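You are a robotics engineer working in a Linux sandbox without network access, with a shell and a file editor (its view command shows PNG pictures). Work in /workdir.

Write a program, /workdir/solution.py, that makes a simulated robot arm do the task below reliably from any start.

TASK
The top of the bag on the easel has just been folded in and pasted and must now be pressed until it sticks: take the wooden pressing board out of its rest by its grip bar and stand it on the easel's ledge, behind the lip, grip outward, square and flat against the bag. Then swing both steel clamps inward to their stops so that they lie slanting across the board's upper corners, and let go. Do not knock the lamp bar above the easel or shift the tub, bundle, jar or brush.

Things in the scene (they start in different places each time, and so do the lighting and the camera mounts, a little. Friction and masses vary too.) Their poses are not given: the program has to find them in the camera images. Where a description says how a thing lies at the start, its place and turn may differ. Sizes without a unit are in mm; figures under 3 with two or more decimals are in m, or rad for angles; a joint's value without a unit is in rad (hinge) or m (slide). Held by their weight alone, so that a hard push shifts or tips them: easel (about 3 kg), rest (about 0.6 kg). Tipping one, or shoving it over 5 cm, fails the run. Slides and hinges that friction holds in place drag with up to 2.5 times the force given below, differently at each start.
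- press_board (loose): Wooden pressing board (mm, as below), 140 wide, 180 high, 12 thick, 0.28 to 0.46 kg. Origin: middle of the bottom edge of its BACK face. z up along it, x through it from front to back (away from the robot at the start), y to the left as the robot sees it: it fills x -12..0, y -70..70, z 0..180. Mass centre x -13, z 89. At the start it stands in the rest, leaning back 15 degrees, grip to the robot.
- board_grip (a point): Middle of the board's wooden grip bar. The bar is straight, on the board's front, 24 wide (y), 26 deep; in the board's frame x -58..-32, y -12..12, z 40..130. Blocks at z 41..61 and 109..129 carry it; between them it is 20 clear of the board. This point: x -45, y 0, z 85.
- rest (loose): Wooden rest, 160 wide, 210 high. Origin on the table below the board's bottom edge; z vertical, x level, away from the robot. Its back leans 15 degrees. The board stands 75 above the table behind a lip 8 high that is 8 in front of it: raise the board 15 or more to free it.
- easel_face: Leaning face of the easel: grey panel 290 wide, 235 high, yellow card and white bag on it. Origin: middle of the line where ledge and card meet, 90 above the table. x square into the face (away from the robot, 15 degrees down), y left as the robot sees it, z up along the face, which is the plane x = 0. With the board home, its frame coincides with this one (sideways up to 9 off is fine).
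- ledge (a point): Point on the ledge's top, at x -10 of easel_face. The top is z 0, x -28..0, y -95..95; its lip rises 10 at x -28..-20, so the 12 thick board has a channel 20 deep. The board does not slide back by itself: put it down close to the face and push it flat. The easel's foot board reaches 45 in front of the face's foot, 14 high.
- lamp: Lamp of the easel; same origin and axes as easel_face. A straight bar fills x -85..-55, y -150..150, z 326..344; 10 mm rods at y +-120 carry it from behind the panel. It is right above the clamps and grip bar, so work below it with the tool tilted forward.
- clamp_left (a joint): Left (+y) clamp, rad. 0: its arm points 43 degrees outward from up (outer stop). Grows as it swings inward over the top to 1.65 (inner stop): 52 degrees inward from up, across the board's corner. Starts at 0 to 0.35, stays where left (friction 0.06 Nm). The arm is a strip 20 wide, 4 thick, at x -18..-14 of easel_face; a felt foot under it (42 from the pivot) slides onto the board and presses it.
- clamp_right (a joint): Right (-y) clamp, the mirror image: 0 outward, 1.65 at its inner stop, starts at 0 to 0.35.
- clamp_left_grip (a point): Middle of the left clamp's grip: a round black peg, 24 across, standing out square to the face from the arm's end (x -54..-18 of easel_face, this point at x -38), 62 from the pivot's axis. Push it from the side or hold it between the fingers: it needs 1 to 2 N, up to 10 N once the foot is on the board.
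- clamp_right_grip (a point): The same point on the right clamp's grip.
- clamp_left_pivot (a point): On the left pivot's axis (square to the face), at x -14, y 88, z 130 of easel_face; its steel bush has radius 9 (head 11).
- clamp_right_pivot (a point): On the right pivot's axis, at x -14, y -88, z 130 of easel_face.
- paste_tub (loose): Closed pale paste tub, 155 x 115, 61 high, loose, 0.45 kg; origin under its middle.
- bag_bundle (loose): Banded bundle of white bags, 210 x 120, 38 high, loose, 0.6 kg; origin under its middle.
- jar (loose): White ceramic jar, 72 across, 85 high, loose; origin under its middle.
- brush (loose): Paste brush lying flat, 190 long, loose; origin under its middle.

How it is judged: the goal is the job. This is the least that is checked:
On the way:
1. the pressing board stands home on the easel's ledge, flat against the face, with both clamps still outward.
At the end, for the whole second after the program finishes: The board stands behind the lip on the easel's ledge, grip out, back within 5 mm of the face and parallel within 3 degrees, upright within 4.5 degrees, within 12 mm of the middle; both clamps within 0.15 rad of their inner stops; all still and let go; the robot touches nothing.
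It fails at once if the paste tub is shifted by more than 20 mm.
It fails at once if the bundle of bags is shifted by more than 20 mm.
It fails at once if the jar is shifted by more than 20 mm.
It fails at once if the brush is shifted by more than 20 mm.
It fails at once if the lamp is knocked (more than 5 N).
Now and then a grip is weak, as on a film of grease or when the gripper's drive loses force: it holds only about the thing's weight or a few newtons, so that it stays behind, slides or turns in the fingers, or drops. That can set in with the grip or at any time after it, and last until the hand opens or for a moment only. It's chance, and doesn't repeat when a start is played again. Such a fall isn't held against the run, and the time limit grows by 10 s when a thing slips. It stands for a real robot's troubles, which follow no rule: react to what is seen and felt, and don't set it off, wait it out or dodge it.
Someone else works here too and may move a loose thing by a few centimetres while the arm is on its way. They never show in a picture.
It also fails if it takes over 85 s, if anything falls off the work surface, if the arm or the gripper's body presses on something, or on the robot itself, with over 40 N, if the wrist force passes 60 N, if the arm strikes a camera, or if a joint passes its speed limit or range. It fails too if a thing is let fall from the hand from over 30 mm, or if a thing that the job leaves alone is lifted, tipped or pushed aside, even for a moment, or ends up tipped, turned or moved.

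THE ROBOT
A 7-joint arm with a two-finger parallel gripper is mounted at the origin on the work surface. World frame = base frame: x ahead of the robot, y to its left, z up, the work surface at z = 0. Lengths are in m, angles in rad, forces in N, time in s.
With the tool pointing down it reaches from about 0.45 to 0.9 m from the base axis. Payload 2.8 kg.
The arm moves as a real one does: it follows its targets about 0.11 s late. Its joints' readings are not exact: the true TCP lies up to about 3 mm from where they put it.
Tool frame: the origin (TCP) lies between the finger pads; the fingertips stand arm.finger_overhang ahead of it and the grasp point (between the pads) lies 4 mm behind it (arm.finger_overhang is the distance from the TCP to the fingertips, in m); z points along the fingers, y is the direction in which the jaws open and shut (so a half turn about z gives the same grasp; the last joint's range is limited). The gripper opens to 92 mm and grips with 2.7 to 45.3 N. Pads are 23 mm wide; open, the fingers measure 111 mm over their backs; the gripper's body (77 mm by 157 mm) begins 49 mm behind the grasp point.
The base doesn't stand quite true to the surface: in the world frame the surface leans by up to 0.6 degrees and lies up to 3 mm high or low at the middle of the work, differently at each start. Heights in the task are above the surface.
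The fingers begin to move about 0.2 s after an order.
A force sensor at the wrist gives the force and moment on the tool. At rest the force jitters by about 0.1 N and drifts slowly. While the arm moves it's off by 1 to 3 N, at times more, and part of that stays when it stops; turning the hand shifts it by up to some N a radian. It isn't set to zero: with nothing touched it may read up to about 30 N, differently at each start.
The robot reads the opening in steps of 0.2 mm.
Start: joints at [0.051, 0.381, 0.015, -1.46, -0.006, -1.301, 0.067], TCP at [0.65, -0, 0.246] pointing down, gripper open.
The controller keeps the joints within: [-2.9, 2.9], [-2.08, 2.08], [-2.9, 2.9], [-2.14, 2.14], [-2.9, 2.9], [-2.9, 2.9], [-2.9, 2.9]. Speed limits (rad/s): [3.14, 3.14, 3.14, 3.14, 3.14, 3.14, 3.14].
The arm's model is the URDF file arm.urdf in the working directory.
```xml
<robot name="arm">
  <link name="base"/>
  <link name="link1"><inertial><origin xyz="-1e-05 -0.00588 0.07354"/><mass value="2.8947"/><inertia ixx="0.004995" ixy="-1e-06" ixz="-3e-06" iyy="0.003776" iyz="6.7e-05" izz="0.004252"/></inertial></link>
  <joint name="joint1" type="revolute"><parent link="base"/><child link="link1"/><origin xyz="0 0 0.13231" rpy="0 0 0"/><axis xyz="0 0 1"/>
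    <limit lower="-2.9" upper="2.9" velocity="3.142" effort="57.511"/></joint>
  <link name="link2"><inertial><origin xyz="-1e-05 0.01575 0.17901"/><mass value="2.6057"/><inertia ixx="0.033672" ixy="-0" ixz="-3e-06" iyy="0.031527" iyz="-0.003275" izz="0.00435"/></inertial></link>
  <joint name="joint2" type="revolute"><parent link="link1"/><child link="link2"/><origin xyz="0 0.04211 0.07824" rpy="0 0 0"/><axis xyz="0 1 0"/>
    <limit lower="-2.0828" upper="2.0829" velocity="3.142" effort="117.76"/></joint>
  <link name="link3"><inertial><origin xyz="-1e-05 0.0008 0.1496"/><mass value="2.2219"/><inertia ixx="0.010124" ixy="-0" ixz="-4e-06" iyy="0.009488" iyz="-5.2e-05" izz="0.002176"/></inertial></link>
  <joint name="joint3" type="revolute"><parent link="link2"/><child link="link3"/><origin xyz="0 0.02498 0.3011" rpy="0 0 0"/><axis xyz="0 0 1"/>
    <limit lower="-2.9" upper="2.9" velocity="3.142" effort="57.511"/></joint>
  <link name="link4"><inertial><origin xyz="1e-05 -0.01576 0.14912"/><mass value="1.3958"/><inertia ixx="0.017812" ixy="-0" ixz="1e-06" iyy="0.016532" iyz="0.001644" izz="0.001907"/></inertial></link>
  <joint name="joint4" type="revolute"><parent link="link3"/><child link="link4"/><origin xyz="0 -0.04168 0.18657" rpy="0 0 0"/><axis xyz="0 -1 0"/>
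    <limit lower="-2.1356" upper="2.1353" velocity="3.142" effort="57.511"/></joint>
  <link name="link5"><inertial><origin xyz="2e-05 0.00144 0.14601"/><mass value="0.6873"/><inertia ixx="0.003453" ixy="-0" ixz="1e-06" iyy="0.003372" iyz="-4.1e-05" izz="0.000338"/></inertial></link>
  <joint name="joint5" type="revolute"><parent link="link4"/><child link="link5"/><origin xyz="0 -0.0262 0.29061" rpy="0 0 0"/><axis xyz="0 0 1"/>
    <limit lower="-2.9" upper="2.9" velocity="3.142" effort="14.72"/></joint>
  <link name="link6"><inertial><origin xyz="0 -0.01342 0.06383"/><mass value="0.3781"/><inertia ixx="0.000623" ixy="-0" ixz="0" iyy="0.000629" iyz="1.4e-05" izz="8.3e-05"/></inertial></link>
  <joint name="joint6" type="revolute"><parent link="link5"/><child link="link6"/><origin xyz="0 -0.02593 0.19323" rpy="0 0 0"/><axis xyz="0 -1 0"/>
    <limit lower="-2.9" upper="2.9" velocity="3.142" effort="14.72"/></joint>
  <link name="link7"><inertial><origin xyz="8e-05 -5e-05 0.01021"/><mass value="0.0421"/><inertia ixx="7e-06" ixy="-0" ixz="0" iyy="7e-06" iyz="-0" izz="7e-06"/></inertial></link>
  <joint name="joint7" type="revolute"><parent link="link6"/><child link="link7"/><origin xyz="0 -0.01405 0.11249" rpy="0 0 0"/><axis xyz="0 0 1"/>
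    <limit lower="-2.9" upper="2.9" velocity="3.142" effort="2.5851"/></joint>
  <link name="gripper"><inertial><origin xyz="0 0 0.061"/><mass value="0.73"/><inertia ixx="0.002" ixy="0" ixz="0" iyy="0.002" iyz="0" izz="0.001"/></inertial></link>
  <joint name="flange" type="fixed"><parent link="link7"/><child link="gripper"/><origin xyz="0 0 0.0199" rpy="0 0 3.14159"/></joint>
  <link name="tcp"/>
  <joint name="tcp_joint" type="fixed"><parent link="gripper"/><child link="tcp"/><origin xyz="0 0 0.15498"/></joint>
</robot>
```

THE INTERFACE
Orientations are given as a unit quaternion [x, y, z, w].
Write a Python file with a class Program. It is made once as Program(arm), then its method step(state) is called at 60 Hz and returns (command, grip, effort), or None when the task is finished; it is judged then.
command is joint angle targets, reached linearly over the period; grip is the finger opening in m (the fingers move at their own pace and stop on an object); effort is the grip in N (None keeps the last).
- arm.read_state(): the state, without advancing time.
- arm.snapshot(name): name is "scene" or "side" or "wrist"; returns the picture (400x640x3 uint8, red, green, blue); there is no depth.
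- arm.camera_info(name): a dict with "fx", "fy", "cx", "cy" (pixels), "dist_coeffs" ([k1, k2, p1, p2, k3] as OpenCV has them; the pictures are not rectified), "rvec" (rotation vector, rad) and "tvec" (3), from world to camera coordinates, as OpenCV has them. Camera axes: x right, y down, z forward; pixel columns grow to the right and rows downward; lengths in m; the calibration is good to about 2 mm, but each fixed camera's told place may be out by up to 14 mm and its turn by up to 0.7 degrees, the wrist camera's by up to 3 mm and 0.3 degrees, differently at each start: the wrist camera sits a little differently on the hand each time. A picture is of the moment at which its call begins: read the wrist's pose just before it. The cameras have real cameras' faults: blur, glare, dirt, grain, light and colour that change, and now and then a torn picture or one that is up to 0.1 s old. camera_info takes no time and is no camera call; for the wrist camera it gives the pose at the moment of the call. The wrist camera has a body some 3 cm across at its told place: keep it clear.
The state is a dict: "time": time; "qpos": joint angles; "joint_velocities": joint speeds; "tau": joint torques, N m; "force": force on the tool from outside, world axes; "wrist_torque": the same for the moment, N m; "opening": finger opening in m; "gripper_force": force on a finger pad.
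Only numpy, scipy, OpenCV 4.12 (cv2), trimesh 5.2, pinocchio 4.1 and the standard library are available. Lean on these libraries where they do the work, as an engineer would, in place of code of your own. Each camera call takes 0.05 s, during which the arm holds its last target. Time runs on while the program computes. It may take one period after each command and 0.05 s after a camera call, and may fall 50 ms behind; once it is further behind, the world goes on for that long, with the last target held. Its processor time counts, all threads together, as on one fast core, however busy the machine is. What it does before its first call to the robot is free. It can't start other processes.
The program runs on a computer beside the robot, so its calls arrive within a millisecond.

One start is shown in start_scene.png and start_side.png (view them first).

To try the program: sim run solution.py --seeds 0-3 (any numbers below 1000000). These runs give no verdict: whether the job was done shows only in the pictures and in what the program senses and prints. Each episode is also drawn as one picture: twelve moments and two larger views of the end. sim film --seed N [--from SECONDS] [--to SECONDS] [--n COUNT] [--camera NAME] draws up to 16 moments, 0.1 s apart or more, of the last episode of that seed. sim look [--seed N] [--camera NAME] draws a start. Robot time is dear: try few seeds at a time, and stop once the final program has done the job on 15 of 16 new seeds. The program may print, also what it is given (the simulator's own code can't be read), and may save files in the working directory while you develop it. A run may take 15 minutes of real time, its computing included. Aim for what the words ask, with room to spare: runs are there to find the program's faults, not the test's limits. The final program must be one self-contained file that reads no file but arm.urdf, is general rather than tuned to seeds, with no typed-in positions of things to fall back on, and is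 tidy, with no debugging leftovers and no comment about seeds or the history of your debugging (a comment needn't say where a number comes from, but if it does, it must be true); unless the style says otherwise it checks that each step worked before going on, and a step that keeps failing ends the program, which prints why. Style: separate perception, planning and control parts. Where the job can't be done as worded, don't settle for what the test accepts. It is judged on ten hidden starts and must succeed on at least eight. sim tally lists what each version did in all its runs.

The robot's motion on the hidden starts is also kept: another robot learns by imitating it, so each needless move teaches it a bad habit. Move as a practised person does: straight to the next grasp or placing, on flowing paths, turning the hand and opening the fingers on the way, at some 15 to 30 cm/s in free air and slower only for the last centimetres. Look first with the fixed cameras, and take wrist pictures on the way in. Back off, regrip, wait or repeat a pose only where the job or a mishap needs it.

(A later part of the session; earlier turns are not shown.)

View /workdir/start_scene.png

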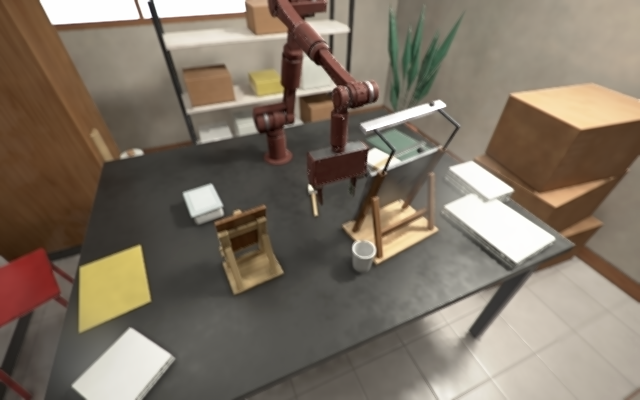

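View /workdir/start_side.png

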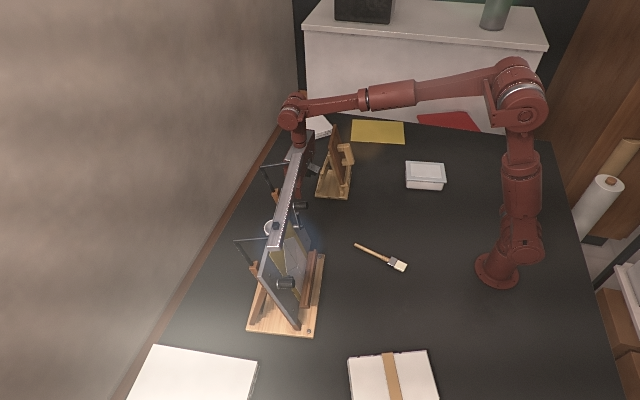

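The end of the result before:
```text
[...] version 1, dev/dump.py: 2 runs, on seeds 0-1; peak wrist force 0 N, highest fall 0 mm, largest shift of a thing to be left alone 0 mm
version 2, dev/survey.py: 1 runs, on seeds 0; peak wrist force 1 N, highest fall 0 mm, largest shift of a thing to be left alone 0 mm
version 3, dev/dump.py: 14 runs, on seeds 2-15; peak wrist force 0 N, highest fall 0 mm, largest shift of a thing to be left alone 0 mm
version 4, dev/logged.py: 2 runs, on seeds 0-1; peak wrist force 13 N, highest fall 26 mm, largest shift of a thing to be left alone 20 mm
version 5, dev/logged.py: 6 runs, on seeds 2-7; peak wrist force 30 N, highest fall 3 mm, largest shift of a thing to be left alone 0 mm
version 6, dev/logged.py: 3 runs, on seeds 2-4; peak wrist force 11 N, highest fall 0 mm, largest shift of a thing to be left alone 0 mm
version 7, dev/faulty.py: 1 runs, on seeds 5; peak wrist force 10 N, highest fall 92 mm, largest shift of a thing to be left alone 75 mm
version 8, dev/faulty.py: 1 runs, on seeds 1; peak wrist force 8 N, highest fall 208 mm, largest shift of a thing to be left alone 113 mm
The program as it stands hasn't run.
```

```bash
cd /workdir && cat src/3_plan.py src/4_ctrl.py
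```

```bash
cd /workdir && cat src/5_task.py
```

```bash
cd /workdir && sed -n 340,425p solution.py; cat dev/fault.py; cat dev/common.py
```

```text
# ======================================================================== planning

FULL_OPENING, APPROACH_OPENING, CLAMP_OPENING = 0.092, 0.064, 0.060
TURN_RADIUS = 0.22            # m of path that one radian of turning counts for


def to_vector(tool):
    """(x, y, z, roll, pitch, yaw) of a tool pose; the angles are zero when it points down."""
    return np.r_[tool[:3, 3], pin.rpy.matrixToRpy((tool @ POINT_DOWN)[:3, :3])]


def to_pose(vector):
    return frame(vector[:3], vector[5], vector[4], vector[3]) @ POINT_DOWN


class Curve:
    """A smooth path from the first tool pose to the last, drawn towards those between."""

    def __init__(self, poses):
        control = np.array([to_vector(pose) for pose in poses])
        degree = min(3, len(control) - 1)
        knots = np.r_[[0] * degree, np.linspace(0, 1, len(control) - degree + 1), [1] * degree]
        self._spline = BSpline(knots, control, degree)
        self._u = np.linspace(0, 1, 300)
        steps = np.diff(self._spline(self._u), axis=0) * np.r_[1, 1, 1, [TURN_RADIUS] * 3]
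        self._distance = np.r_[0, np.cumsum(np.linalg.norm(steps, axis=1) + 1e-9)]
        self.length = self._distance[-1]

    def at(self, share):
        return self._spline(np.interp(share * self.length, self._distance, self._u))

    def poses(self, count):
        return np.array([to_pose(v) for v in self.at(np.linspace(0, 1, count))])


def hand_balls(opening):
    """Balls (x, y, z, radius) in the tool frame that cover the hand, its camera and the wrist."""
    finger = opening / MM / 2 + 5
    return MM * np.vstack([grid((-6, 6), (-finger, finger), (2, -14, -30, -46), (7,)),
                           grid((-20, 20), (-60, -30, 0, 30, 60), (-72, -100, -128), (21,)),
                           grid((0,), (0,), (-170, -210, -250, -290), (40,)),
                           [(76, -18.5, -135.5, 20)]])


BOARD_BALLS = MM * np.vstack([grid((-6,), (-64, 64), np.linspace(6, 174, 12), (7,)),
                              grid((-6,), (-38, -13, 13, 38), (6, 60, 120, 150, 174), (7,))])


def held_balls(hold):
    return np.vstack([hand_balls(BAR_WIDTH), np.c_[apply(hold, BOARD_BALLS[:, :3]), BOARD_BALLS[:, 3]]])


def clearances(tools, balls, boxes, table=True):
    """The least gap between the balls and the boxes or the table, for each tool pose."""
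    points = np.float32(tools[:, :3, :3] @ balls[:, :3].T + tools[:, :3, 3:]).transpose(1, 0, 2).reshape(3, -1)
    gaps = points[2] if table else np.inf
    for b in boxes:
        local = np.float32(b.pose[:3, :3].T) @ (points - np.float32(b.pose[:3, 3:]))
        excess = np.abs(local) - np.float32(b.half[:, None])
        gaps = np.minimum(gaps, np.sqrt((np.maximum(excess, 0) ** 2).sum(0)) + np.minimum(excess.max(0), 0))
    return (gaps.reshape(len(tools), -1) - balls[:, 3]).min(1)


def elbow_room(tools):
    """How much farther the wrist is from the shoulder than the elbow's range needs it to be."""
    wrists = tools[..., :3, 3] - 0.287 * tools[..., :3, 2]
    return np.linalg.norm(wrists - [0, 0, 0.21], axis=-1) - 0.478


def within_reach(tools):
    """Whether the elbow's and the last joint's ranges allow these tool poses."""
    vectors = np.array([to_vector(tool) for tool in tools])
    twist = vectors[:, 5] - np.arctan2(vectors[:, 1], vectors[:, 0])
    return (elbow_room(np.asarray(tools)) > -0.025) & (np.abs(twist) < 2.3) & (np.abs(vectors[:, 5]) < 2.6)


def best_curve(candidates, balls, boxes, margin):
    """Of several control polygons, the curve that is short, keeps its distance and stays in easy reach."""
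    def cost(curve):
        tools = curve.poses(26)
        crowding = np.maximum(margin - clearances(tools, balls, boxes), 0)
        cramping = np.maximum(-elbow_room(tools), 0)
        return curve.length + 2500 * np.mean(crowding ** 2) + 60 * np.max(cramping) ** 2
    return min((Curve(poses) for poses in candidates), key=cost)


def between(first, second, share):
    return to_pose((1 - share) * to_vector(first) + share * to_vector(second))


def standoff(grasp):
    """Where the tool is, on its line of approach, when it commits to a grasp."""
    return grasp @ shift(z=-60)


def plan_approach(start, grasp, boxes):
    """Out from between the stands and round to the front of the grip bar."""
    goal = standoff(grasp)
    leaving = between(start, goal, 0.45)
    leaving[:3, 3] = start[:3, 3]
    candidates = [[start, moved(leaving, -back, aside, up), goal @ shift(z=-lead), goal]
                  for back, aside, up, lead in product((70, 120, 170), (-25, 0, 25), (5, 45, 85), (35, 70))]
    return best_curve(candidates, hand_balls(FULL_OPENING), boxes, 0.035)


def plan_transit(start, goal, balls, boxes):
    """Between any two poses, over the things on the table and in front of the stands."""
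    candidates = [[start] + [moved(between(start, goal, share), -back, 0, up) for share in (lead, 1 - lead)] + [goal]
                  for back, up, lead in product((0, 50, 100), (0, 50, 110, 170), (0.0, 0.2))]
    return best_curve(candidates, balls, boxes, 0.025)


def lookout(point):
    """A tool pose from which the wrist camera overlooks the table around a point."""
    return frame((min(point[0], 0.43), point[1], 0.0)) @ tool_at(0, 0, 340, 72 * DEG)


def board_at(face, x, y, z):
    """The board near its home, its bottom edge a little ahead: let go, it settles back by its weight."""
    return face @ shift(x, y, z) @ frame(pitch=-1.5 * DEG)


def gate(face):
    """Where the board is, before the easel and above its lip, when it commits to going in."""
    return board_at(face, -42, 0, 25)


def plan_carry(board, hold, face, boxes):
    """From just above where the board stood, past the near clamp's peg, to the gate."""
    aside = np.clip(apply(inverse(face), board[:3, 3])[1] / MM, -215, 215)
    candidates = [[board, board @ shift(-45 - back / 2, 0, 8 + up / 3),
                   board_at(face, -80 - back, aside, 35 + up),
                   board_at(face, -85 - back, 0.2 * aside, 32 + 0.7 * up),
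                   board_at(face, -72, 0, 28 + up / 6), gate(face)]
                  for back, up in product((0, 20, 45, 80), (0, 35, 70, 100))]
    return best_curve([[pose @ inverse(hold) for pose in poses] for poses in candidates],
                      held_balls(hold), boxes, 0.028)


def can_place(hold, face, boxes):
    """Whether the board, held like this, can be stood on the easel."""
    tools = np.array([pose @ inverse(hold) for pose in (gate(face), board_at(face, 0, 0, 25), face)])
    pads = apply(inverse(hold), [0, 0, -4 * MM]) / MM
    upright = inverse(hold)[2, 0] > 0 > inverse(hold)[2, 2]
    return bool(upright and abs(pads[0] + 45) < 12 and 55 < pads[2] < 124 and within_reach(tools).all()
                and clearances(tools, hand_balls(BAR_WIDTH), boxes).min() > 8 * MM)


def choose_grasp(board, boxes):
    """A free tool pose on the bar of a board that lies anyhow, as near to the usual one as may be."""
    for turn, tilt in product((0, np.pi), (50, 43, 30, 15, 0, -15, -30, -42)):
        grasp = board @ GRIP_ON_BOARD @ frame(roll=turn) @ tool_at(0, 0, 0, tilt * DEG)
        tools = np.array([grasp, between(grasp, standoff(grasp), 0.5), standoff(grasp)])
        if within_reach(tools).all() and clearances(tools, hand_balls(APPROACH_OPENING), boxes).min() > 6 * MM:
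            return grasp
    return None


def plan_extraction(tool, hold, boxes):
    """Lift a board from where it lies, drawing it out first from under whatever overhangs it."""
    candidates = [[tool, moved(tool, -back, 0, rise), moved(tool, -back, 0, 70)]
                  for back, rise in product((0, 25, 50, 80), (12, 50))]
    return best_curve(candidates, held_balls(hold), boxes, 0.012)


def choose_table_spot(tool, hold, boxes):
    """A free place to lay the board down, grip upward, where it can be taken up again in the usual grasp."""
    spots = np.array([frame((x, y, 0), yaw * DEG) @ frame(pitch=np.pi / 2) @ shift(z=-GRIP_ON_BOARD[2, 3] / MM)
                      for x, y, yaw in product(np.arange(0.3, 0.54, 0.02), np.arange(-0.36, 0.37, 0.03),
                                               range(-120, 121, 15))])
    laying = inverse(hold)
    for pose in (laying, GRASP, standoff(GRASP)):
        spots = spots[within_reach(spots @ pose)] if len(spots) else spots
    if not len(spots):
        return None
    room = np.min([clearances(spots, BOARD_BALLS, boxes, table=False)]
                  + [clearances(spots @ pose, hand_balls(APPROACH_OPENING), boxes, table=False)
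                     for pose in (laying, GRASP, standoff(GRASP), GRASP @ shift(-45, 0, -40))], 0)
    effort = np.array([Curve([tool, spot @ laying]).length if free > 8 * MM else np.inf
                       for spot, free in zip(spots, room)])
    best = np.argmin(effort - 20 * np.minimum(room, 0.025))
    return spots[best] if np.isfinite(effort[best]) else None


class ClampPlan:
    """Tool poses for pushing a peg round with the pad of the outer finger, the camera short of the lamp."""
    DEPTH, CLEAR = -48, -84   # x of the grasp point when pushing, and when passing in front of a peg
    POSTURES = ((30, 0), (32, 0), (31, 8), (31, 15))   # (tilt, skew) in degrees, best first

    def __init__(self, face, side):
        self.face, self.side = face, side
        towards_base = np.sign(apply(inverse(face), np.zeros(3))[1])
        for tilt, skew in self.POSTURES:
            self.tilt, self.skew = tilt * DEG, towards_base * skew * DEG
            if elbow_room(np.array([self.pushing(a) for a in (-0.15, 0.8, CLAMP_STOP)])).min() > -0.018:
                break

    def pushing(self, angle, gap=0.0, x=DEPTH):
        """The pad touches the peg at this angle, or stands off it by gap mm.

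        The pad rises a little faster than the peg on the way up, so that its friction helps."""
        y, z = peg_centre(self.side, angle)
        y += self.side * (PEG_RADIUS + gap - CLAMP_OPENING / MM / 2)
        z += np.interp(angle, (-0.15, 0.2, CLAMP_OUTWARD, CLAMP_STOP), (-7, -5, 2, -1))
        steeper = 0.3 * DEG * (self.DEPTH - x)
        return self.face @ tool_at(x, y, z, self.tilt + steeper, self.skew)

    def behind(self, angle, x=DEPTH):
        """Ready to push a peg that stands at this angle or a little further in."""
        return self.pushing(angle - 0.15, 3, x)

    def arc(self, start, stop):
        return [self.pushing(angle) for angle in np.linspace(start, stop, 2 + int(abs(stop - start) / 0.12))]

    def short_of_stop(self, tool):
        """How far, in m, the pad has yet to go sideways."""
        return self.side * (tool - self.pushing(CLAMP_STOP))[:3, 3] @ self.face[:3, 1]


def withdrawn(tool, face):
    """The tool pose after backing straight out from the bar or a peg, the fingers clear of both."""
    x, _, z = apply(inverse(face), apply(tool, [0, 0, -4 * MM])) / MM
    out = min(ClampPlan.CLEAR - x, 0)
    return moved(tool, out, 0, -0.6 * out if z < PIVOT_Z else 0, face)


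# ======================================================================== control

class Kinematics:
    def __init__(self):
        urdf = Path("arm.urdf") if Path("arm.urdf").exists() else Path(__file__).with_name("arm.urdf")
        self.model = pin.buildModelFromUrdf(str(urdf))
        self.data = self.model.createData()
        self.tcp = self.model.getFrameId("tcp")
        self.limits = self.model.upperPositionLimit - 0.012

    def tool(self, q):
        pin.framesForwardKinematics(self.model, self.data, q)
        return self.data.oMf[self.tcp].homogeneous.copy()

    def jacobian(self, q):
        return pin.computeFrameJacobian(self.model, self.data, q, self.tcp, pin.LOCAL_WORLD_ALIGNED)

    def solve(self, target, q, swing):
        """Joint angles near q that put the tool at the target with joint 3 at the given swing."""
        q = q + (swing - q[2]) * np.array([-1, 0, 1, 0, 0, 0, 0])
        weights = np.array([1, 1, 1, 0.15, 0.15, 0.15])
        for _ in range(3):
            tool = self.tool(q)
            error = weights * np.r_[target[:3, 3] - tool[:3, 3], pin.log3(target[:3, :3] @ tool[:3, :3].T)]
            free = np.arange(7) != 2
            for _ in range(2):
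                jacobian = weights[:, None] * self.jacobian(q) * free
                step = np.linalg.solve(jacobian.T @ jacobian + 2e-5 * np.eye(7), jacobian.T @ error)
                blocked = np.abs(q + step) > self.limits
                if not blocked.any():
                    break
                free &= ~blocked
            q = np.clip(q + step, -self.limits, self.limits)
        return q


def ease(t, duration, ramp):
    """Share of a move done at time t: speed rises smoothly over ramp, holds, and falls likewise."""
    def run_up(time):
        u = np.clip(time / ramp, 0, 1)
        return ramp * (u ** 3 - u ** 4 / 2) + max(time - ramp, 0)
    return (run_up(t) - run_up(t - duration + ramp)) / (duration - ramp)


@dataclass
class Stroke:
    curve: Curve
    start: float
    duration: float
    ramp: float

    def offset(self, clock):
        share = ease(min(clock - self.start, self.duration), self.duration, self.ramp)
        return self.curve.at(share) - self.curve.at(0.0)


class Robot:
    """Moves the tool along a sum of smooth strokes, which may overlap, and senses force.

    The strokes run on a clock of their own, which slows down while a joint would be too fast."""
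    EASY_JOINT_SPEED, TOP_JOINT_SPEED = 1.25, 1.6
    ELBOW_LIMIT = -2.1

    def __init__(self, kinematics, state):
        self.kinematics = kinematics
        self.q = np.array(state["qpos"])
        self.base = to_vector(kinematics.tool(self.q))
        self.strokes = []
        self.clock, self.end, self.pace = 0.0, 0.0, 1.0
        self.sent = state["time"]
        self.lead = self.last_lead = 0.0      # s by which the next command runs ahead of the clock
        self.opening, self.effort = state["opening"], 20.0
        self.swing_speed = 0.0
        self.forces = deque(maxlen=8)
        self.observe(state)
        self.zero_force()

    def observe(self, state):
        self.state, self.time = state, state["time"]
        self.tool = self.kinematics.tool(state["qpos"])
        self.forces.append(np.array(state["force"]))

    def zero_force(self):
        self.force_zero = np.median(self.forces, 0)

    @property
    def force(self):
        return np.mean(list(self.forces)[-2:], 0) - self.force_zero

    @property
    def lasting_force(self):
        """The force without the brief peaks of the arm's own motion."""
        return np.median(list(self.forces)[-5:], 0) - self.force_zero

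    @property
    def remaining(self):
        return self.end - self.clock

    @property
    def goal(self):
        return to_pose(self.target(np.inf))

    def target(self, clock):
        return self.base + sum(stroke.offset(clock) for stroke in self.strokes)

    def follow(self, curve, speed, overlap=0.0):
        """Queue a curve that begins at the present goal, up to overlap seconds before that is reached."""
        ramp = np.clip(np.sqrt(curve.length / 0.7), 0.15, 0.45)
        self._add(Stroke(curve, max(self.clock, self.end - overlap), max(curve.length / speed, ramp) + ramp, ramp))

    def go(self, poses, speed, overlap=0.0):
        self.follow(Curve([self.goal, *poses]), speed, overlap)

    def retarget(self, goal, within=0.7):
        """Bend the motion under way so that it ends at another goal."""
        curve = Curve([self.goal, goal])
        duration = max(min(self.remaining, within), 2 * np.sqrt(curve.length / 0.5), 0.15)
        self._add(Stroke(curve, self.clock, duration, duration / 2))

    def _add(self, stroke):
        self.strokes.append(stroke)
        self.end = max(self.end, stroke.start + stroke.duration)

    def halt(self, yielding=0.0):
        """Drop all strokes; yielding is the share of the arm's lag that is taken back as well."""
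        target = self.target(self.clock)
        back = yielding * (to_vector(self.tool) - target)
        self.base = target + back / max(1.0, np.linalg.norm(back[:3]) / (4 * MM))
        self.strokes, self.end = [], self.clock

    def grip(self, opening, effort=None):
        self.opening, self.effort = opening, effort or self.effort

    def command(self, now):
        """The command for the period that begins now."""
        elapsed = float(np.clip(now - self.sent, TICK, 4 * TICK))
        self.sent = now
        self.clock += self.pace * elapsed
        ended = [s for s in self.strokes if s.start + s.duration < self.clock]
        self.base = self.base + sum(s.offset(np.inf) for s in ended)
        self.strokes = [s for s in self.strokes if s.start + s.duration >= self.clock]

        span = max(elapsed + self.lead - self.last_lead, 0.3 * TICK)
        target = to_pose(self.target(self.clock + self.pace * self.lead))
        step = self.kinematics.solve(target, self.q, self._swing(span)) - self.q
        speed = np.abs(step).max() / max(span, TICK)
        self.q = self.q + step / max(1.0, speed / self.TOP_JOINT_SPEED)
        if span >= TICK:
            allowed = np.clip(self.pace * self.EASY_JOINT_SPEED / max(speed, 1e-3), 0.2, 1.0)
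            self.pace += np.clip(allowed - self.pace, -0.05, 0.02)
        self.lead, self.last_lead = 0.0, self.lead
        return self.q, self.opening, self.effort

    def _swing(self, span):
        """Turn the upper arm, ahead of need, so that the shoulder stands off from a wrist that comes close."""
        room = elbow_room(np.array([to_pose(self.target(self.clock + ahead)) for ahead in (0, 0.35, 0.7, 1.05)]))
        tightest = self.q[3] + (room.min() - room[0]) / 0.42       # 0.42 m of room per rad of the elbow
        rate = -np.clip(22 * (self.ELBOW_LIMIT - tightest), 0, 0.9) if self.q[2] > -1.3 else 0.0
        self.swing_speed += (rate - self.swing_speed) * min(span / 0.12, 1)
        return self.q[2] + self.swing_speed * span
```

```text
# ======================================================================== task

class Failure(Exception):
    """A step keeps failing, or can't be done: the program ends."""


class Mishap(Exception):
    """Something isn't as planned: the task takes stock and goes on from there."""


def slip_between(hold, other):
    """How far and by what angle the board has moved in the fingers from one hold to the other."""
    twist = twist_of(inverse(hold @ GRIP_ON_BOARD) @ other @ GRIP_ON_BOARD)
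    return np.linalg.norm(twist[:3]), np.linalg.norm(twist[3:])


def stands_at(place, board, slack=1.0):
    """Whether the board stands at its place on the easel or in the rest."""
    return bool(np.all(np.abs(twist_of(inverse(place) @ board)) < slack * spread_of(5, 8, 7, 3.5, 4, 3)))


class Program:
    FAST, BRISK, STEADY, SLOW, CREEP = 0.26, 0.2, 0.11, 0.06, 0.022     # m/s
    GRIP_EFFORT = 45.0
    BUMP = 7.0                                   # N; not much more slides the easel
    BOARD_WEIGHT = np.array([0.0, 0.0, -3.6])
    CLAMP_SHUT = CLAMP_STOP - 0.1

    def __init__(self, arm):
        self.arm = arm
        self.kinematics = Kinematics()
        self.vision = Vision(arm, self.kinematics)
        self.robot = None
        self.hold = None              # the board in the tool frame, while it is held
        self.squeeze = 0.0            # pad force with which it is held
        self.camera_offset = 0.0      # mm that the wrist camera sees things too far to the left
        self.channel_aim = -3.0       # mm from the face at which the board is lowered
        self.routine = self.job()

    def step(self, state):
        if self.robot is None:
            self.robot = Robot(self.kinematics, state)
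        self.robot.observe(state)
        try:
            next(self.routine)
        except StopIteration:
            return None
        except Failure as failure:
            self.note(f"giving up: {failure}")
            return None
        return self.robot.command(self.arm.read_state()["time"])

    def note(self, text):
        print(f"{self.robot.time:5.1f} s  {text}")

    # Each routine below is a generator that yields once per control period.

    def job(self):
        if not any(self.vision.survey() for _ in range(3)):
            raise Failure("the fixed cameras don't show the easel and the rest")
        self.vision.see_easel(self.vision.take("wrist"))
        yield from self.persist(self.stand_board, self.recover_board, 7, "the board can't be stood on the easel")
        self.note("the board stands on the easel")
        for side in (LEFT, RIGHT):
            yield from self.shut_clamp(side, in_position=side == LEFT)
        yield from self.finish()

    def persist(self, first, again, tries, complaint):
        for attempt in range(tries):
            try:
                return (yield from (again if attempt else first)())
            except Mishap as mishap:
                self.robot.halt(0.5)
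                self.note(mishap)
        raise Failure(complaint)

    # ---------------------------------------------------------------- moving, looking, feeling

    def wait(self, seconds):
        until = self.robot.time + seconds
        while self.robot.time < until:
            yield

    def move(self, until=0.0, limit=BUMP):
        """Move on until so many seconds of the queued motion are left, minding the grip and any bump."""
        robot, load = self.robot, 0 if self.hold is None else self.BOARD_WEIGHT
        free = robot.time + 0.1
        while robot.remaining > until:
            self.feel_grip()
            if robot.time > free and np.linalg.norm(robot.lasting_force - load) > limit:
                raise Mishap("the hand has met something")
            yield

    def move_to_touch(self, direction, force):
        """Move on until the force along direction has grown by so much; False if the motion ends first."""
        robot = self.robot
        before = np.mean(robot.forces, 0) - robot.force_zero
        while robot.remaining > -0.15:
            if (robot.force - before) @ direction > force:
                robot.halt(0.8)
                return True
            yield
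        return False

    def feel_grip(self):
        if self.hold is None:
            return
        state = self.robot.state
        if abs(state["opening"] - BAR_WIDTH) > 3 * MM:
            raise Mishap("the bar has left the fingers")
        if state["gripper_force"] < 0.85 * self.squeeze:
            raise Mishap("the grip has gone weak")

    def look(self):
        """A wrist picture. The target runs ahead before and after it, to bridge the hold that it causes."""
        self.robot.lead = 1.35 * TICK
        yield
        picture = self.vision.take("wrist")
        self.robot.lead = 1.35 * TICK
        return picture

    def look_at_hold(self):
        """A wrist picture in which the board is checked to sit in the fingers as before."""
        for _ in range(2):
            picture = yield from self.look()
            hold = self.vision.see_held_board(picture, self.hold)
            if hold is not None:
                slide, turn = slip_between(self.hold, hold)
                if slide < 5 * MM and turn < 4 * DEG:
                    return picture
        raise Mishap("the board has slipped in the fingers")

    def board_on(self, place):
        """(x, y, z) in mm of the held board in the frame of its place."""
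        return (inverse(place) @ self.robot.tool @ self.hold)[:3, 3] / MM

    # ---------------------------------------------------------------- the board

    def stand_board(self):
        yield from self.reach_for_board()
        yield from self.close_on_bar(self.vision.seat)
        yield from self.lift_out()
        yield from self.deliver()

    def reach_for_board(self):
        """Go to the grip bar, correcting the aim with wrist pictures on the way."""
        robot, vision = self.robot, self.vision
        curve = plan_approach(robot.goal, vision.seat @ GRASP, vision.stands() + placed(BOARD, vision.seat))
        yield
        robot.follow(curve, self.FAST)
        yield from self.move(0.8)
        robot.grip(APPROACH_OPENING)
        for looks in range(7):
            if vision.see_resting_board((yield from self.look())):
                robot.retarget(standoff(vision.seat @ GRASP))
            if looks and vision.rest.confirmed:
                break
            yield from self.move(0.4 if looks == 0 else robot.remaining - 0.2)
        else:
            raise Mishap("the board isn't seen in its rest")
        robot.go([vision.seat @ GRASP], self.STEADY, 0.38)
        for _ in range(2):
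            yield from self.move(robot.remaining - 0.2)
            aim = vision.seat
            if vision.see_resting_board((yield from self.look())):
                if not stands_at(aim, vision.seat, 1.6):
                    raise Mishap("the rest has been moved")
                robot.retarget(vision.seat @ GRASP)
        yield from self.move(0.1)

    def close_on_bar(self, board):
        """Close the fingers and measure how the board sits in them."""
        robot, vision = self.robot, self.vision
        robot.zero_force()
        robot.grip(0.0, self.GRIP_EFFORT)
        until = robot.time + 0.8
        while robot.state["gripper_force"] < 0.9 * self.GRIP_EFFORT and robot.time < until:
            yield
        if abs(robot.state["opening"] - BAR_WIDTH) > 3 * MM:
            raise Mishap("the fingers have missed the bar")
        self.hold, self.squeeze = inverse(robot.tool) @ board, robot.state["gripper_force"]
        yield from self.measure_hold()

    def measure_hold(self, anywhere=False):
        for _ in range(3):
            hold = self.vision.see_held_board((yield from self.look()), self.hold, anywhere)
            if hold is not None:
                self.hold = hold
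                return
        self.hold = None
        raise Mishap("the board isn't seen in the fingers")

    def lift_out(self):
        """Raise the board over the lip it stands behind and, once it is seen to come along, set off."""
        robot, vision = self.robot, self.vision
        raised = robot.goal @ self.hold @ shift(-1, 0, 28)
        robot.go([raised @ inverse(self.hold)], self.STEADY)
        yield
        curve = plan_carry(raised, self.hold, vision.face, vision.stands())
        yield from self.move(0.15, 1.5 * self.BUMP)
        yield from self.look_at_hold()
        robot.follow(curve, self.FAST, 0.2)

    def deliver(self):
        """Finish the queued move to the gate, stand the board on the ledge and make sure of it."""
        yield from self.carry_to_gate()
        yield from self.lower_into_channel()
        yield from self.push_flat()
        yield from self.let_go()

    def carry_to_gate(self):
        robot, vision = self.robot, self.vision
        for left in (0.65 * robot.remaining, min(0.4 * robot.remaining, 0.9)):
            yield from self.move(left)
            yield from self.aim_at_gate()
        yield from self.move(0.18)
        for looks in range(6):
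            yield from self.aim_at_gate()
            if vision.easel.confirmed and robot.remaining < 0.35:
                return
            yield from self.move(min(robot.remaining - 0.1, 0.15))
            if looks == 2:
                vision.survey_easel()
        raise Mishap("the easel can't be made out")

    def aim_at_gate(self):
        picture = yield from self.look_at_hold()
        if self.vision.see_easel(picture, picture.tool @ self.hold) is not None:
            self.robot.retarget(gate(self.vision.face) @ inverse(self.hold))

    def lower_into_channel(self):
        """In over the lip, close to the face, and down until the ledge takes the weight."""
        robot, vision = self.robot, self.vision

        def tool_for(z):
            return board_at(vision.face, self.channel_aim, 0, z) @ inverse(self.hold)

        robot.go([tool_for(24), tool_for(17), tool_for(7)], self.SLOW, 0.35)
        robot.go([tool_for(-12)], self.CREEP, 0.25)
        for pause in (0.3, 0.25):
            yield from self.move(robot.remaining - pause)
            picture, aim = (yield from self.look_at_hold()), vision.face
            if vision.see_easel(picture, picture.tool @ self.hold) is not None:
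                if not stands_at(aim, vision.face):
                    raise Mishap("the easel has been moved")
                robot.retarget(tool_for(-12), 0.3)
        carried = np.median(robot.forces, 0) - robot.force_zero
        while robot.remaining > -0.15:
            self.feel_grip()
            push, sideways, support = (robot.force - carried) @ vision.face[:3, :3]
            x, _, z = self.board_on(vision.face)
            if support > 3.0:
                robot.halt(0.8)
                if z < 6:
                    return
                self.channel_aim += 2.5
                raise Mishap("the board has come down on the lip")
            if abs(sideways) > self.BUMP or (push < -3.5 and x < -10):
                raise Mishap("the board has met something")
            if push < -3.5:
                robot.halt(1.0)
                self.channel_aim = x - 2
                robot.go([tool_for(z), tool_for(-12)], self.CREEP)
                yield from self.wait(0.35)
            yield
        raise Mishap("the ledge isn't felt")

    def push_flat(self):
        robot, vision = self.robot, self.vision
        robot.go([moved(robot.goal, x=12, axes=vision.face)], self.CREEP)
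        if not (yield from self.move_to_touch(-vision.face[:3, 0], 4.5)):
            raise Mishap("the face isn't felt")
        picture = yield from self.look_at_hold()
        vision.see_easel(picture, picture.tool @ self.hold)
        if not stands_at(vision.face, picture.tool @ self.hold):
            raise Mishap("the board isn't home")

    def release(self):
        self.robot.grip(CLAMP_OPENING)
        self.hold = None
        until = self.robot.time + 1.0
        while self.robot.state["opening"] < BAR_WIDTH + 8 * MM and self.robot.time < until:
            yield

    def let_go(self):
        """Open, and look back at the board on the way to the first clamp."""
        self.camera_offset = -apply(self.hold, GRIP_ON_BOARD[:3, 3])[1] / MM
        yield from self.release()
        yield from self.go_before_clamp(LEFT, check_board=True)

    def board_is_home(self, picture, face):
        board = None if face is None else self.vision.see_board_home(picture, face)
        return board is not None and stands_at(face, board, 1.3)

    # ---------------------------------------------------------------- after a mishap with the board

    def recover_board(self):
        """Find out where the board is now and bring it home from there."""
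        robot, vision = self.robot, self.vision
        yield from self.settle()
        if self.hold is not None:
            x, y, z = self.board_on(vision.seat)
            if abs(y) < 20 and x > -9 and z < 35 and abs(twist_of(inverse(vision.seat) @ robot.tool @ self.hold)[4]) < 0.25:
                yield from self.regrasp_in_rest()
            elif can_place(self.hold, vision.face, vision.stands()):
                yield from self.resume_carry()
            else:
                yield from self.take_up((yield from self.lay_down()))
        else:
            board = yield from self.search()
            if stands_at(vision.face, board):
                return (yield from self.go_before_clamp(LEFT, check_board=True))
            yield from self.take_up(board)
        yield from self.deliver()

    def settle(self):
        """Watch the board until it has come to rest in the fingers or is gone from them."""
        robot = self.robot
        for _ in range(8):
            yield from self.wait(0.15)
            if self.hold is None or abs(robot.state["opening"] - BAR_WIDTH) > 3 * MM:
                break
            before = self.hold
            yield from self.measure_hold(anywhere=True)
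            slide, turn = slip_between(before, self.hold)
            self.squeeze = robot.state["gripper_force"]
            if slide < 1.5 * MM and turn < 1.5 * DEG:
                return
        if abs(robot.state["opening"] - BAR_WIDTH) > 3 * MM:
            self.hold = None

    def regrasp_in_rest(self):
        robot, vision = self.robot, self.vision
        height = self.board_on(vision.seat)[2]
        if height > 3:
            robot.go([moved(robot.goal, z=-height, axes=vision.seat)], self.SLOW)
            yield from self.move_to_touch(vision.seat[:3, 2], 6)
        yield from self.release()
        board = vision.see_board_near((yield from self.look()), vision.seat)
        if board is None:
            raise Mishap("the board isn't back in its rest")
        robot.go([board @ GRASP], self.SLOW)
        yield from self.move(0.1)
        yield from self.close_on_bar(board)
        yield from self.lift_out()

    def resume_carry(self):
        """Set off for the gate with the board as it is held now, first backing out if it is at the easel."""
        robot, vision = self.robot, self.vision
        x, y, z = self.board_on(vision.face)
        if abs(y) < 60 and x > -75 and z > -15:
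            up, out = max(25 - z, 0), min(-42 - x, -8)
            robot.go([moved(robot.goal, -1, 0, up, vision.face)], self.SLOW)
            robot.go([moved(robot.goal, out, 0, 0, vision.face)], self.SLOW, 0.2)
            yield from self.move(0.0, 2 * self.BUMP)
            vision.easel.miss()
        else:
            curve = plan_carry(robot.goal @ self.hold, self.hold, vision.face, vision.stands() + vision.clutter())
            yield
            robot.follow(curve, self.BRISK)

    def transit(self, goal, boxes):
        robot = self.robot
        balls = hand_balls(robot.opening) if self.hold is None else held_balls(self.hold)
        curve = plan_transit(robot.goal, goal, balls, boxes)
        yield
        robot.follow(curve, self.BRISK, 0.25)
        yield from self.move(robot.remaining - 0.5, 2 * self.BUMP)
        yield from self.move()

    def search(self):
        """Back away, look over the table and return the board's pose."""
        robot, vision = self.robot, self.vision
        centre = robot.tool[:2, 3].copy()
        yield from self.release()
        robot.grip(FULL_OPENING)
        robot.go([moved(robot.goal @ shift(z=-25), x=-25)], self.STEADY)
        for aside in (0.0, -0.12 * np.sign(centre[1]), 0.12 * np.sign(centre[1])):
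            yield from self.transit(lookout(centre + [0, aside]), vision.stands())
            yield from self.wait(0.2)
            picture = yield from self.look()
            vision.see_easel(picture)
            board = vision.find_board(picture, centre + [-0.04, aside])
            if board is not None:
                return board
        raise Failure("the board isn't found, or lies with its grip downward")

    def take_up(self, board):
        """Pick the board up from wherever it is, laying it down to grip it anew if need be, and set off."""
        robot, vision = self.robot, self.vision
        boxes = vision.stands() + vision.clutter()
        for _ in range(2):
            grasp = choose_grasp(board, boxes)
            if grasp is None:
                raise Failure("the board lies where the hand can't get at its grip")
            robot.grip(APPROACH_OPENING)
            yield from self.transit(standoff(grasp), boxes + placed(BOARD, board))
            yield from self.wait(0.15)
            seen = vision.see_board_near((yield from self.look()), board)
            if seen is None:
                raise Mishap("the board isn't where it was seen")
            robot.go([seen @ inverse(board) @ grasp], self.STEADY)
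            yield from self.move(0.1)
            yield from self.close_on_bar(seen)
            usable = can_place(self.hold, vision.face, vision.stands())
            if usable and any(stands_at(place, seen, 3) for place in (vision.seat, vision.face)):
                return (yield from self.lift_out())
            robot.follow(plan_extraction(robot.goal, self.hold, boxes), self.STEADY)
            yield from self.move(0.0, 2 * self.BUMP)
            yield from self.look_at_hold()
            if usable:
                return (yield from self.resume_carry())
            board = yield from self.lay_down()
        raise Mishap("the board can't be gripped as the easel needs it")

    def lay_down(self):
        """Lay the board on a free part of the table and let go; return its pose."""
        robot, vision = self.robot, self.vision
        boxes = vision.stands() + vision.clutter()
        spot = choose_table_spot(robot.goal, self.hold, boxes)
        if spot is None:
            raise Failure("there is no room to lay the board down and grip it anew")
        yield from self.transit(moved(spot, z=45) @ inverse(self.hold), boxes)
        yield from self.measure_hold(anywhere=True)
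        robot.go([moved(spot, z=12) @ inverse(self.hold)], self.SLOW)
        robot.go([moved(spot, z=-12) @ inverse(self.hold)], self.CREEP, 0.25)
        yield from self.move(robot.remaining - 0.4)
        if not (yield from self.move_to_touch(np.array([0, 0, 1]), 5)):
            raise Mishap("the table isn't felt")
        yield from self.release()
        robot.go([robot.goal @ shift(z=-45)], self.STEADY)
        return spot

    # ---------------------------------------------------------------- the clamps

    def clamp_plan(self, side):
        return ClampPlan(self.vision.face @ shift(y=-self.camera_offset), side)

    def back_out(self, side=0):
        """Queue the hand's way straight out, the pad first easing off the peg on this side."""
        robot, face = self.robot, self.vision.face
        eased = moved(robot.goal, y=6 * side, axes=face)
        robot.go([eased, withdrawn(eased, face)] if side else [withdrawn(eased, face)], self.STEADY)

    def go_before_clamp(self, side, angle=0.0, check_board=False):
        """Cross in front of the easel to a clamp, and look there before going in."""
        robot, vision = self.robot, self.vision
        if robot.remaining <= 0:
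            self.back_out()
        robot.go([self.clamp_plan(side).behind(angle, ClampPlan.CLEAR)], self.BRISK, 0.25)
        yield from self.move(robot.remaining - 0.5, 2 * self.BUMP)
        yield from self.move(0.2)
        home = not check_board
        for looks in range(5):
            picture = yield from self.look()
            face = vision.see_easel(picture, vision.face)
            home = home or self.board_is_home(picture, face)
            robot.retarget(self.clamp_plan(side).behind(angle, ClampPlan.CLEAR))
            if home and vision.easel.confirmed and robot.remaining < 0.3:
                return
            yield from self.move(min(robot.remaining - 0.1, 0.1))
            if looks == 2 and face is None:
                vision.survey_easel()
        raise Mishap("the easel can't be made out" if home else "the board doesn't stand home")

    def shut_clamp(self, side, in_position=False):
        def swing(angle, in_position):
            if not in_position:
                yield from self.go_before_clamp(side, angle)
            yield from self.swing_clamp(side, angle)

        def again():
            self.back_out(side)
            yield from self.move(-0.1, 3 * self.BUMP)
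            picture = yield from self.look()
            self.vision.see_easel(picture, self.vision.face)
            angle = clamp_angle(picture, self.vision.face, side)
            yield from swing(0.0 if angle is None else max(angle - 0.1, 0.0), False)

        name = "left" if side == LEFT else "right"
        yield from self.persist(lambda: swing(0.0, in_position), again, 4, f"the {name} clamp doesn't reach its stop")
        self.note(f"the {name} clamp is at its stop")
        self.back_out(side)

    def swing_clamp(self, side, angle):
        """Push the peg round until the stop is felt, and check its angle in a picture."""
        robot, vision, plan = self.robot, self.vision, self.clamp_plan(side)
        near_stop = max(CLAMP_STOP - 0.2, angle - 0.1)
        robot.go([plan.behind(angle)], self.STEADY, 0.2)
        entering = robot.end
        robot.go(plan.arc(angle - 0.13, near_stop), self.STEADY, 0.2)
        robot.go(plan.arc(near_stop, CLAMP_STOP + 0.2), self.CREEP, 0.3)
        yield from self.move(robot.end - entering)
        while plan.short_of_stop(robot.tool) > 5 * MM and robot.remaining > 0:
            if np.linalg.norm(robot.lasting_force) > 24:
                raise Mishap("the clamp is blocked")
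            yield
        vision.clamps[side] = CLAMP_STOP
        for force in (3.0, 4.0):
            felt = yield from self.move_to_touch(side * plan.face[:3, 1], force)
            picture = yield from self.look()
            face = vision.see_easel(picture, vision.face)
            angle = clamp_angle(picture, vision.face if face is None else face, side)
            if (felt if angle is None else angle > self.CLAMP_SHUT):
                return
            if angle is None or angle < near_stop - 0.15:
                break
            further = plan.pushing(CLAMP_STOP + 0.1)[:3, 3] - plan.pushing(angle)[:3, 3]
            robot.go([frame(further) @ robot.goal], self.CREEP)
        raise Mishap("the clamp is short of its stop")

    def finish(self):
        """Stand back and check the whole job."""
        robot, vision = self.robot, self.vision
        for _ in range(3):
            robot.go([robot.goal @ shift(z=-25)], self.STEADY, 0.25)
            yield from self.move(-0.1, 2 * self.BUMP)
            for _ in range(3):
                picture = yield from self.look()
                face = vision.see_easel(picture, vision.face)
                home = self.board_is_home(picture, face)
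                angles = {side: clamp_angle(picture, vision.face, side) for side in (LEFT, RIGHT)}
                short = [side for side, angle in angles.items() if angle is not None and angle < self.CLAMP_SHUT - 0.03]
                if home and not short:
                    self.note("done")
                    return
            if not short:
                raise Failure("the clamps are shut, but the board isn't seen to stand home")
            yield from self.shut_clamp(short[0])
        raise Failure("a clamp doesn't stay at its stop")
```

```text
        blur = max(0.22 * size * scale, 0.7)
        soft = ndimage.maximum_filter1d(strength, 2 * int(blur / 2) + 1, axis=1)
        soft = ndimage.gaussian_filter1d(soft, blur / 1.5, axis=1)
        soft = np.float32((soft - soft.mean(1, keepdims=True)) * edges.weight[:, None] / edges.weight.mean())
        trials = np.vstack([best, np.resize(best, noise.shape) + size * noise])
        moves = np.clip(np.rint(trials @ gain.T), -reach, reach).astype(np.intp)
        score = soft.take(moves + rows).mean(1) - 0.002 * (trials ** 2).sum(1)
        best = trials[np.argsort(-score)[:10]]
    return pose @ twisted(best[0] * spread)


def refine_pose(model, pose, picture, spread, others=(), guess=None):
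    """Snap a nearly right pose onto the edges by robust least squares, held loosely to the guess."""
    guess = pose if guess is None else guess
    for reach in (6, 3):
        edges = Edges(model, pose, picture, others)
        if len(edges) < 8:
            return Fit(pose, 0.0, 0.0, np.diag(spread ** 2))
        offset, power = strongest_offsets(edges.strength(reach + 1))
        jacobian = edges.jacobian(pose)
        away = twist_of(inverse(guess) @ pose)
        step = np.zeros(6)
        for tolerance in np.geomspace(reach / 2, 0.8, 4):
            weight = edges.weight * power / (1 + ((offset - jacobian @ step) / tolerance) ** 2) ** 2
            information = 0.3 * jacobian.T @ (weight[:, None] * jacobian) + np.diag(spread ** -2.0)
            step = np.linalg.solve(information, 0.3 * jacobian.T @ (weight * offset) - away / spread ** 2)
        pose = pose @ twisted(step)
        found = (np.abs(offset - jacobian @ step) < edges.tolerance) * np.minimum(2 * power, 1)
        fit = Fit(pose, np.average(found, weights=edges.weight), edges.weight.sum(), np.linalg.inv(information))
    return fit


def strongest_offsets(strength):
    """Sub-pixel place and saturated height (0 to 1) of the main peak in each row."""
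    middle = strength[:, 1:-1]
    offsets = np.arange(middle.shape[1]) - middle.shape[1] // 2
    peaks = (middle >= strength[:, :-2]) & (middle > strength[:, 2:])
    best = (peaks * middle * np.exp(-0.5 * (offsets / offsets[-1]) ** 2)).argmax(1)
    rows = np.arange(len(best))
    left, top, right = (strength[rows, best + k] for k in range(3))
    fraction = np.clip(0.5 * (left - right) / np.minimum(left - 2 * top + right, -1e-6), -0.5, 0.5)
    return offsets[best] + fraction, peaks[rows, best] * top / (top + HALF_STRENGTH)


def locate(model, guess, picture, spread, others=()):
    pose = search_pose(model, guess, picture, spread, others)
    return refine_pose(model, pose, picture, spread, others, guess)


def spread_of(x, y, z, roll, pitch, yaw):
    """Standard deviations in mm and degrees."""
    return np.r_[np.array([x, y, z]) * MM, np.array([roll, pitch, yaw]) * DEG]


class TableMap:
    """Yellowness of the table in front of the robot as seen from above, to find wooden plates on it."""
    CELL = 5 * MM
    XS, YS = np.arange(0.2, 1.0, CELL), np.arange(-0.65, 0.65, CELL)

    def __init__(self, pictures):
        grid = np.stack(np.meshgrid(self.XS, self.YS, [10 * MM], indexing="ij"), -1)[:, :, 0]
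        self.slopes = []
        for picture in pictures:
            pixels = picture.project(grid)[0]
            colours = cv2.GaussianBlur(picture.sample(pixels), (0, 0), 1.2)
            warmth = np.log(colours + DARK_LEVEL) @ WARMTH
            slope = np.stack(np.gradient(warmth)) * picture.contains(pixels, 2)
            self.slopes.append(np.float32(slope / (np.hypot(*slope) + HALF_STRENGTH)))

    def plates(self, plate, yaws, count):
        """The likeliest poses on the table of a thing that has this plate lying flat."""
        size = 2 * int(np.hypot(*plate.half[:2]) / self.CELL) + 7
        xy = np.stack(np.meshgrid(*[(np.arange(size) - size // 2) * self.CELL] * 2, indexing="ij"), -1)
        scores = []
        for yaw in yaws:
            depth = (plate.half[:2] - np.abs(xy @ frame(yaw=yaw)[:2, :2])).min(-1)
            outline = np.float32(np.gradient(np.tanh(depth / self.CELL)))
            scores.append(sum(
                cv2.dilate(sum(cv2.filter2D(s, -1, o, borderType=cv2.BORDER_CONSTANT)
                               for s, o in zip(slope, outline)), np.ones((5, 5)))
                for slope in self.slopes))
        score, turn = cv2.GaussianBlur(np.max(scores, 0), (0, 0), 1.5), np.argmax(scores, 0)
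        rows, columns = np.nonzero(score == ndimage.maximum_filter(score, 11))
        order = np.argsort(-score[rows, columns])[:count]
        return [frame((self.XS[i], self.YS[j], 0), yaws[turn[i, j]]) @ frame(-plate.pose[:3, 3] * [1, 1, 0])
                for i, j in zip(rows[order], columns[order])]
_Q=Program
class Program(_Q):
    t0=None;over=False
    def step(s,st):
        r=super().step(st)
        if r is None:return r
        if s.t0 is None and st['gripper_force']>40:s.t0=st['time']
        if s.t0 and not s.over and st['time']>s.t0+DELAY:
            if r[1]>.03 or st['time']>s.t0+DELAY+DUR:s.over=True
            else:return (r[0],.027,2.7) if DROP else (r[0],r[1],2.7)
        return r
import sys,glob,pickle,time,os
os.environ['OMP_NUM_THREADS']='1';os.environ['OPENBLAS_NUM_THREADS']='1'
sys.path.insert(0,'/workdir/dev')
__file__='/workdir/solution.py'
exec(''.join(open(f).read() for f in sorted(glob.glob('/workdir/src/*.py'))))
from mont import mont
import kin
np.set_printoptions(precision=1,suppress=True,linewidth=170)
def draw(pic,items,s=2,im=None):
    if im is None: im=cv2.resize(pic.rgb[...,::-1].astype('u1'),None,fx=s,fy=s,interpolation=cv2.INTER_CUBIC)
    for model,pose,others in items:
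        e=Edges(model,pose,pic,others)
        for p,a,w in zip(e.pixels,e.along,e.signed):
            p=(p+.5)*s-.5
            cv2.line(im,tuple(((p-a*s*1.5)*16).astype(int)),tuple(((p+a*s*1.5)*16).astype(int)),(0,255,0) if w else (255,100,0),1,cv2.LINE_AA,4)
    return im
def show(T): return np.r_[T[:3,3]*1000,np.degrees(pin.rpy.matrixToRpy(T[:3,:3]))]
K=Kinematics()
def pic_of(st,info,im): return Picture(im,info,kin.fk(st['qpos']),K.jacobian(st['qpos'])@st['joint_velocities'],st['opening'])

Kinematics.speed=lambda s,q,r:float(np.linalg.norm(s.jacobian(q)[:3]@r))
```

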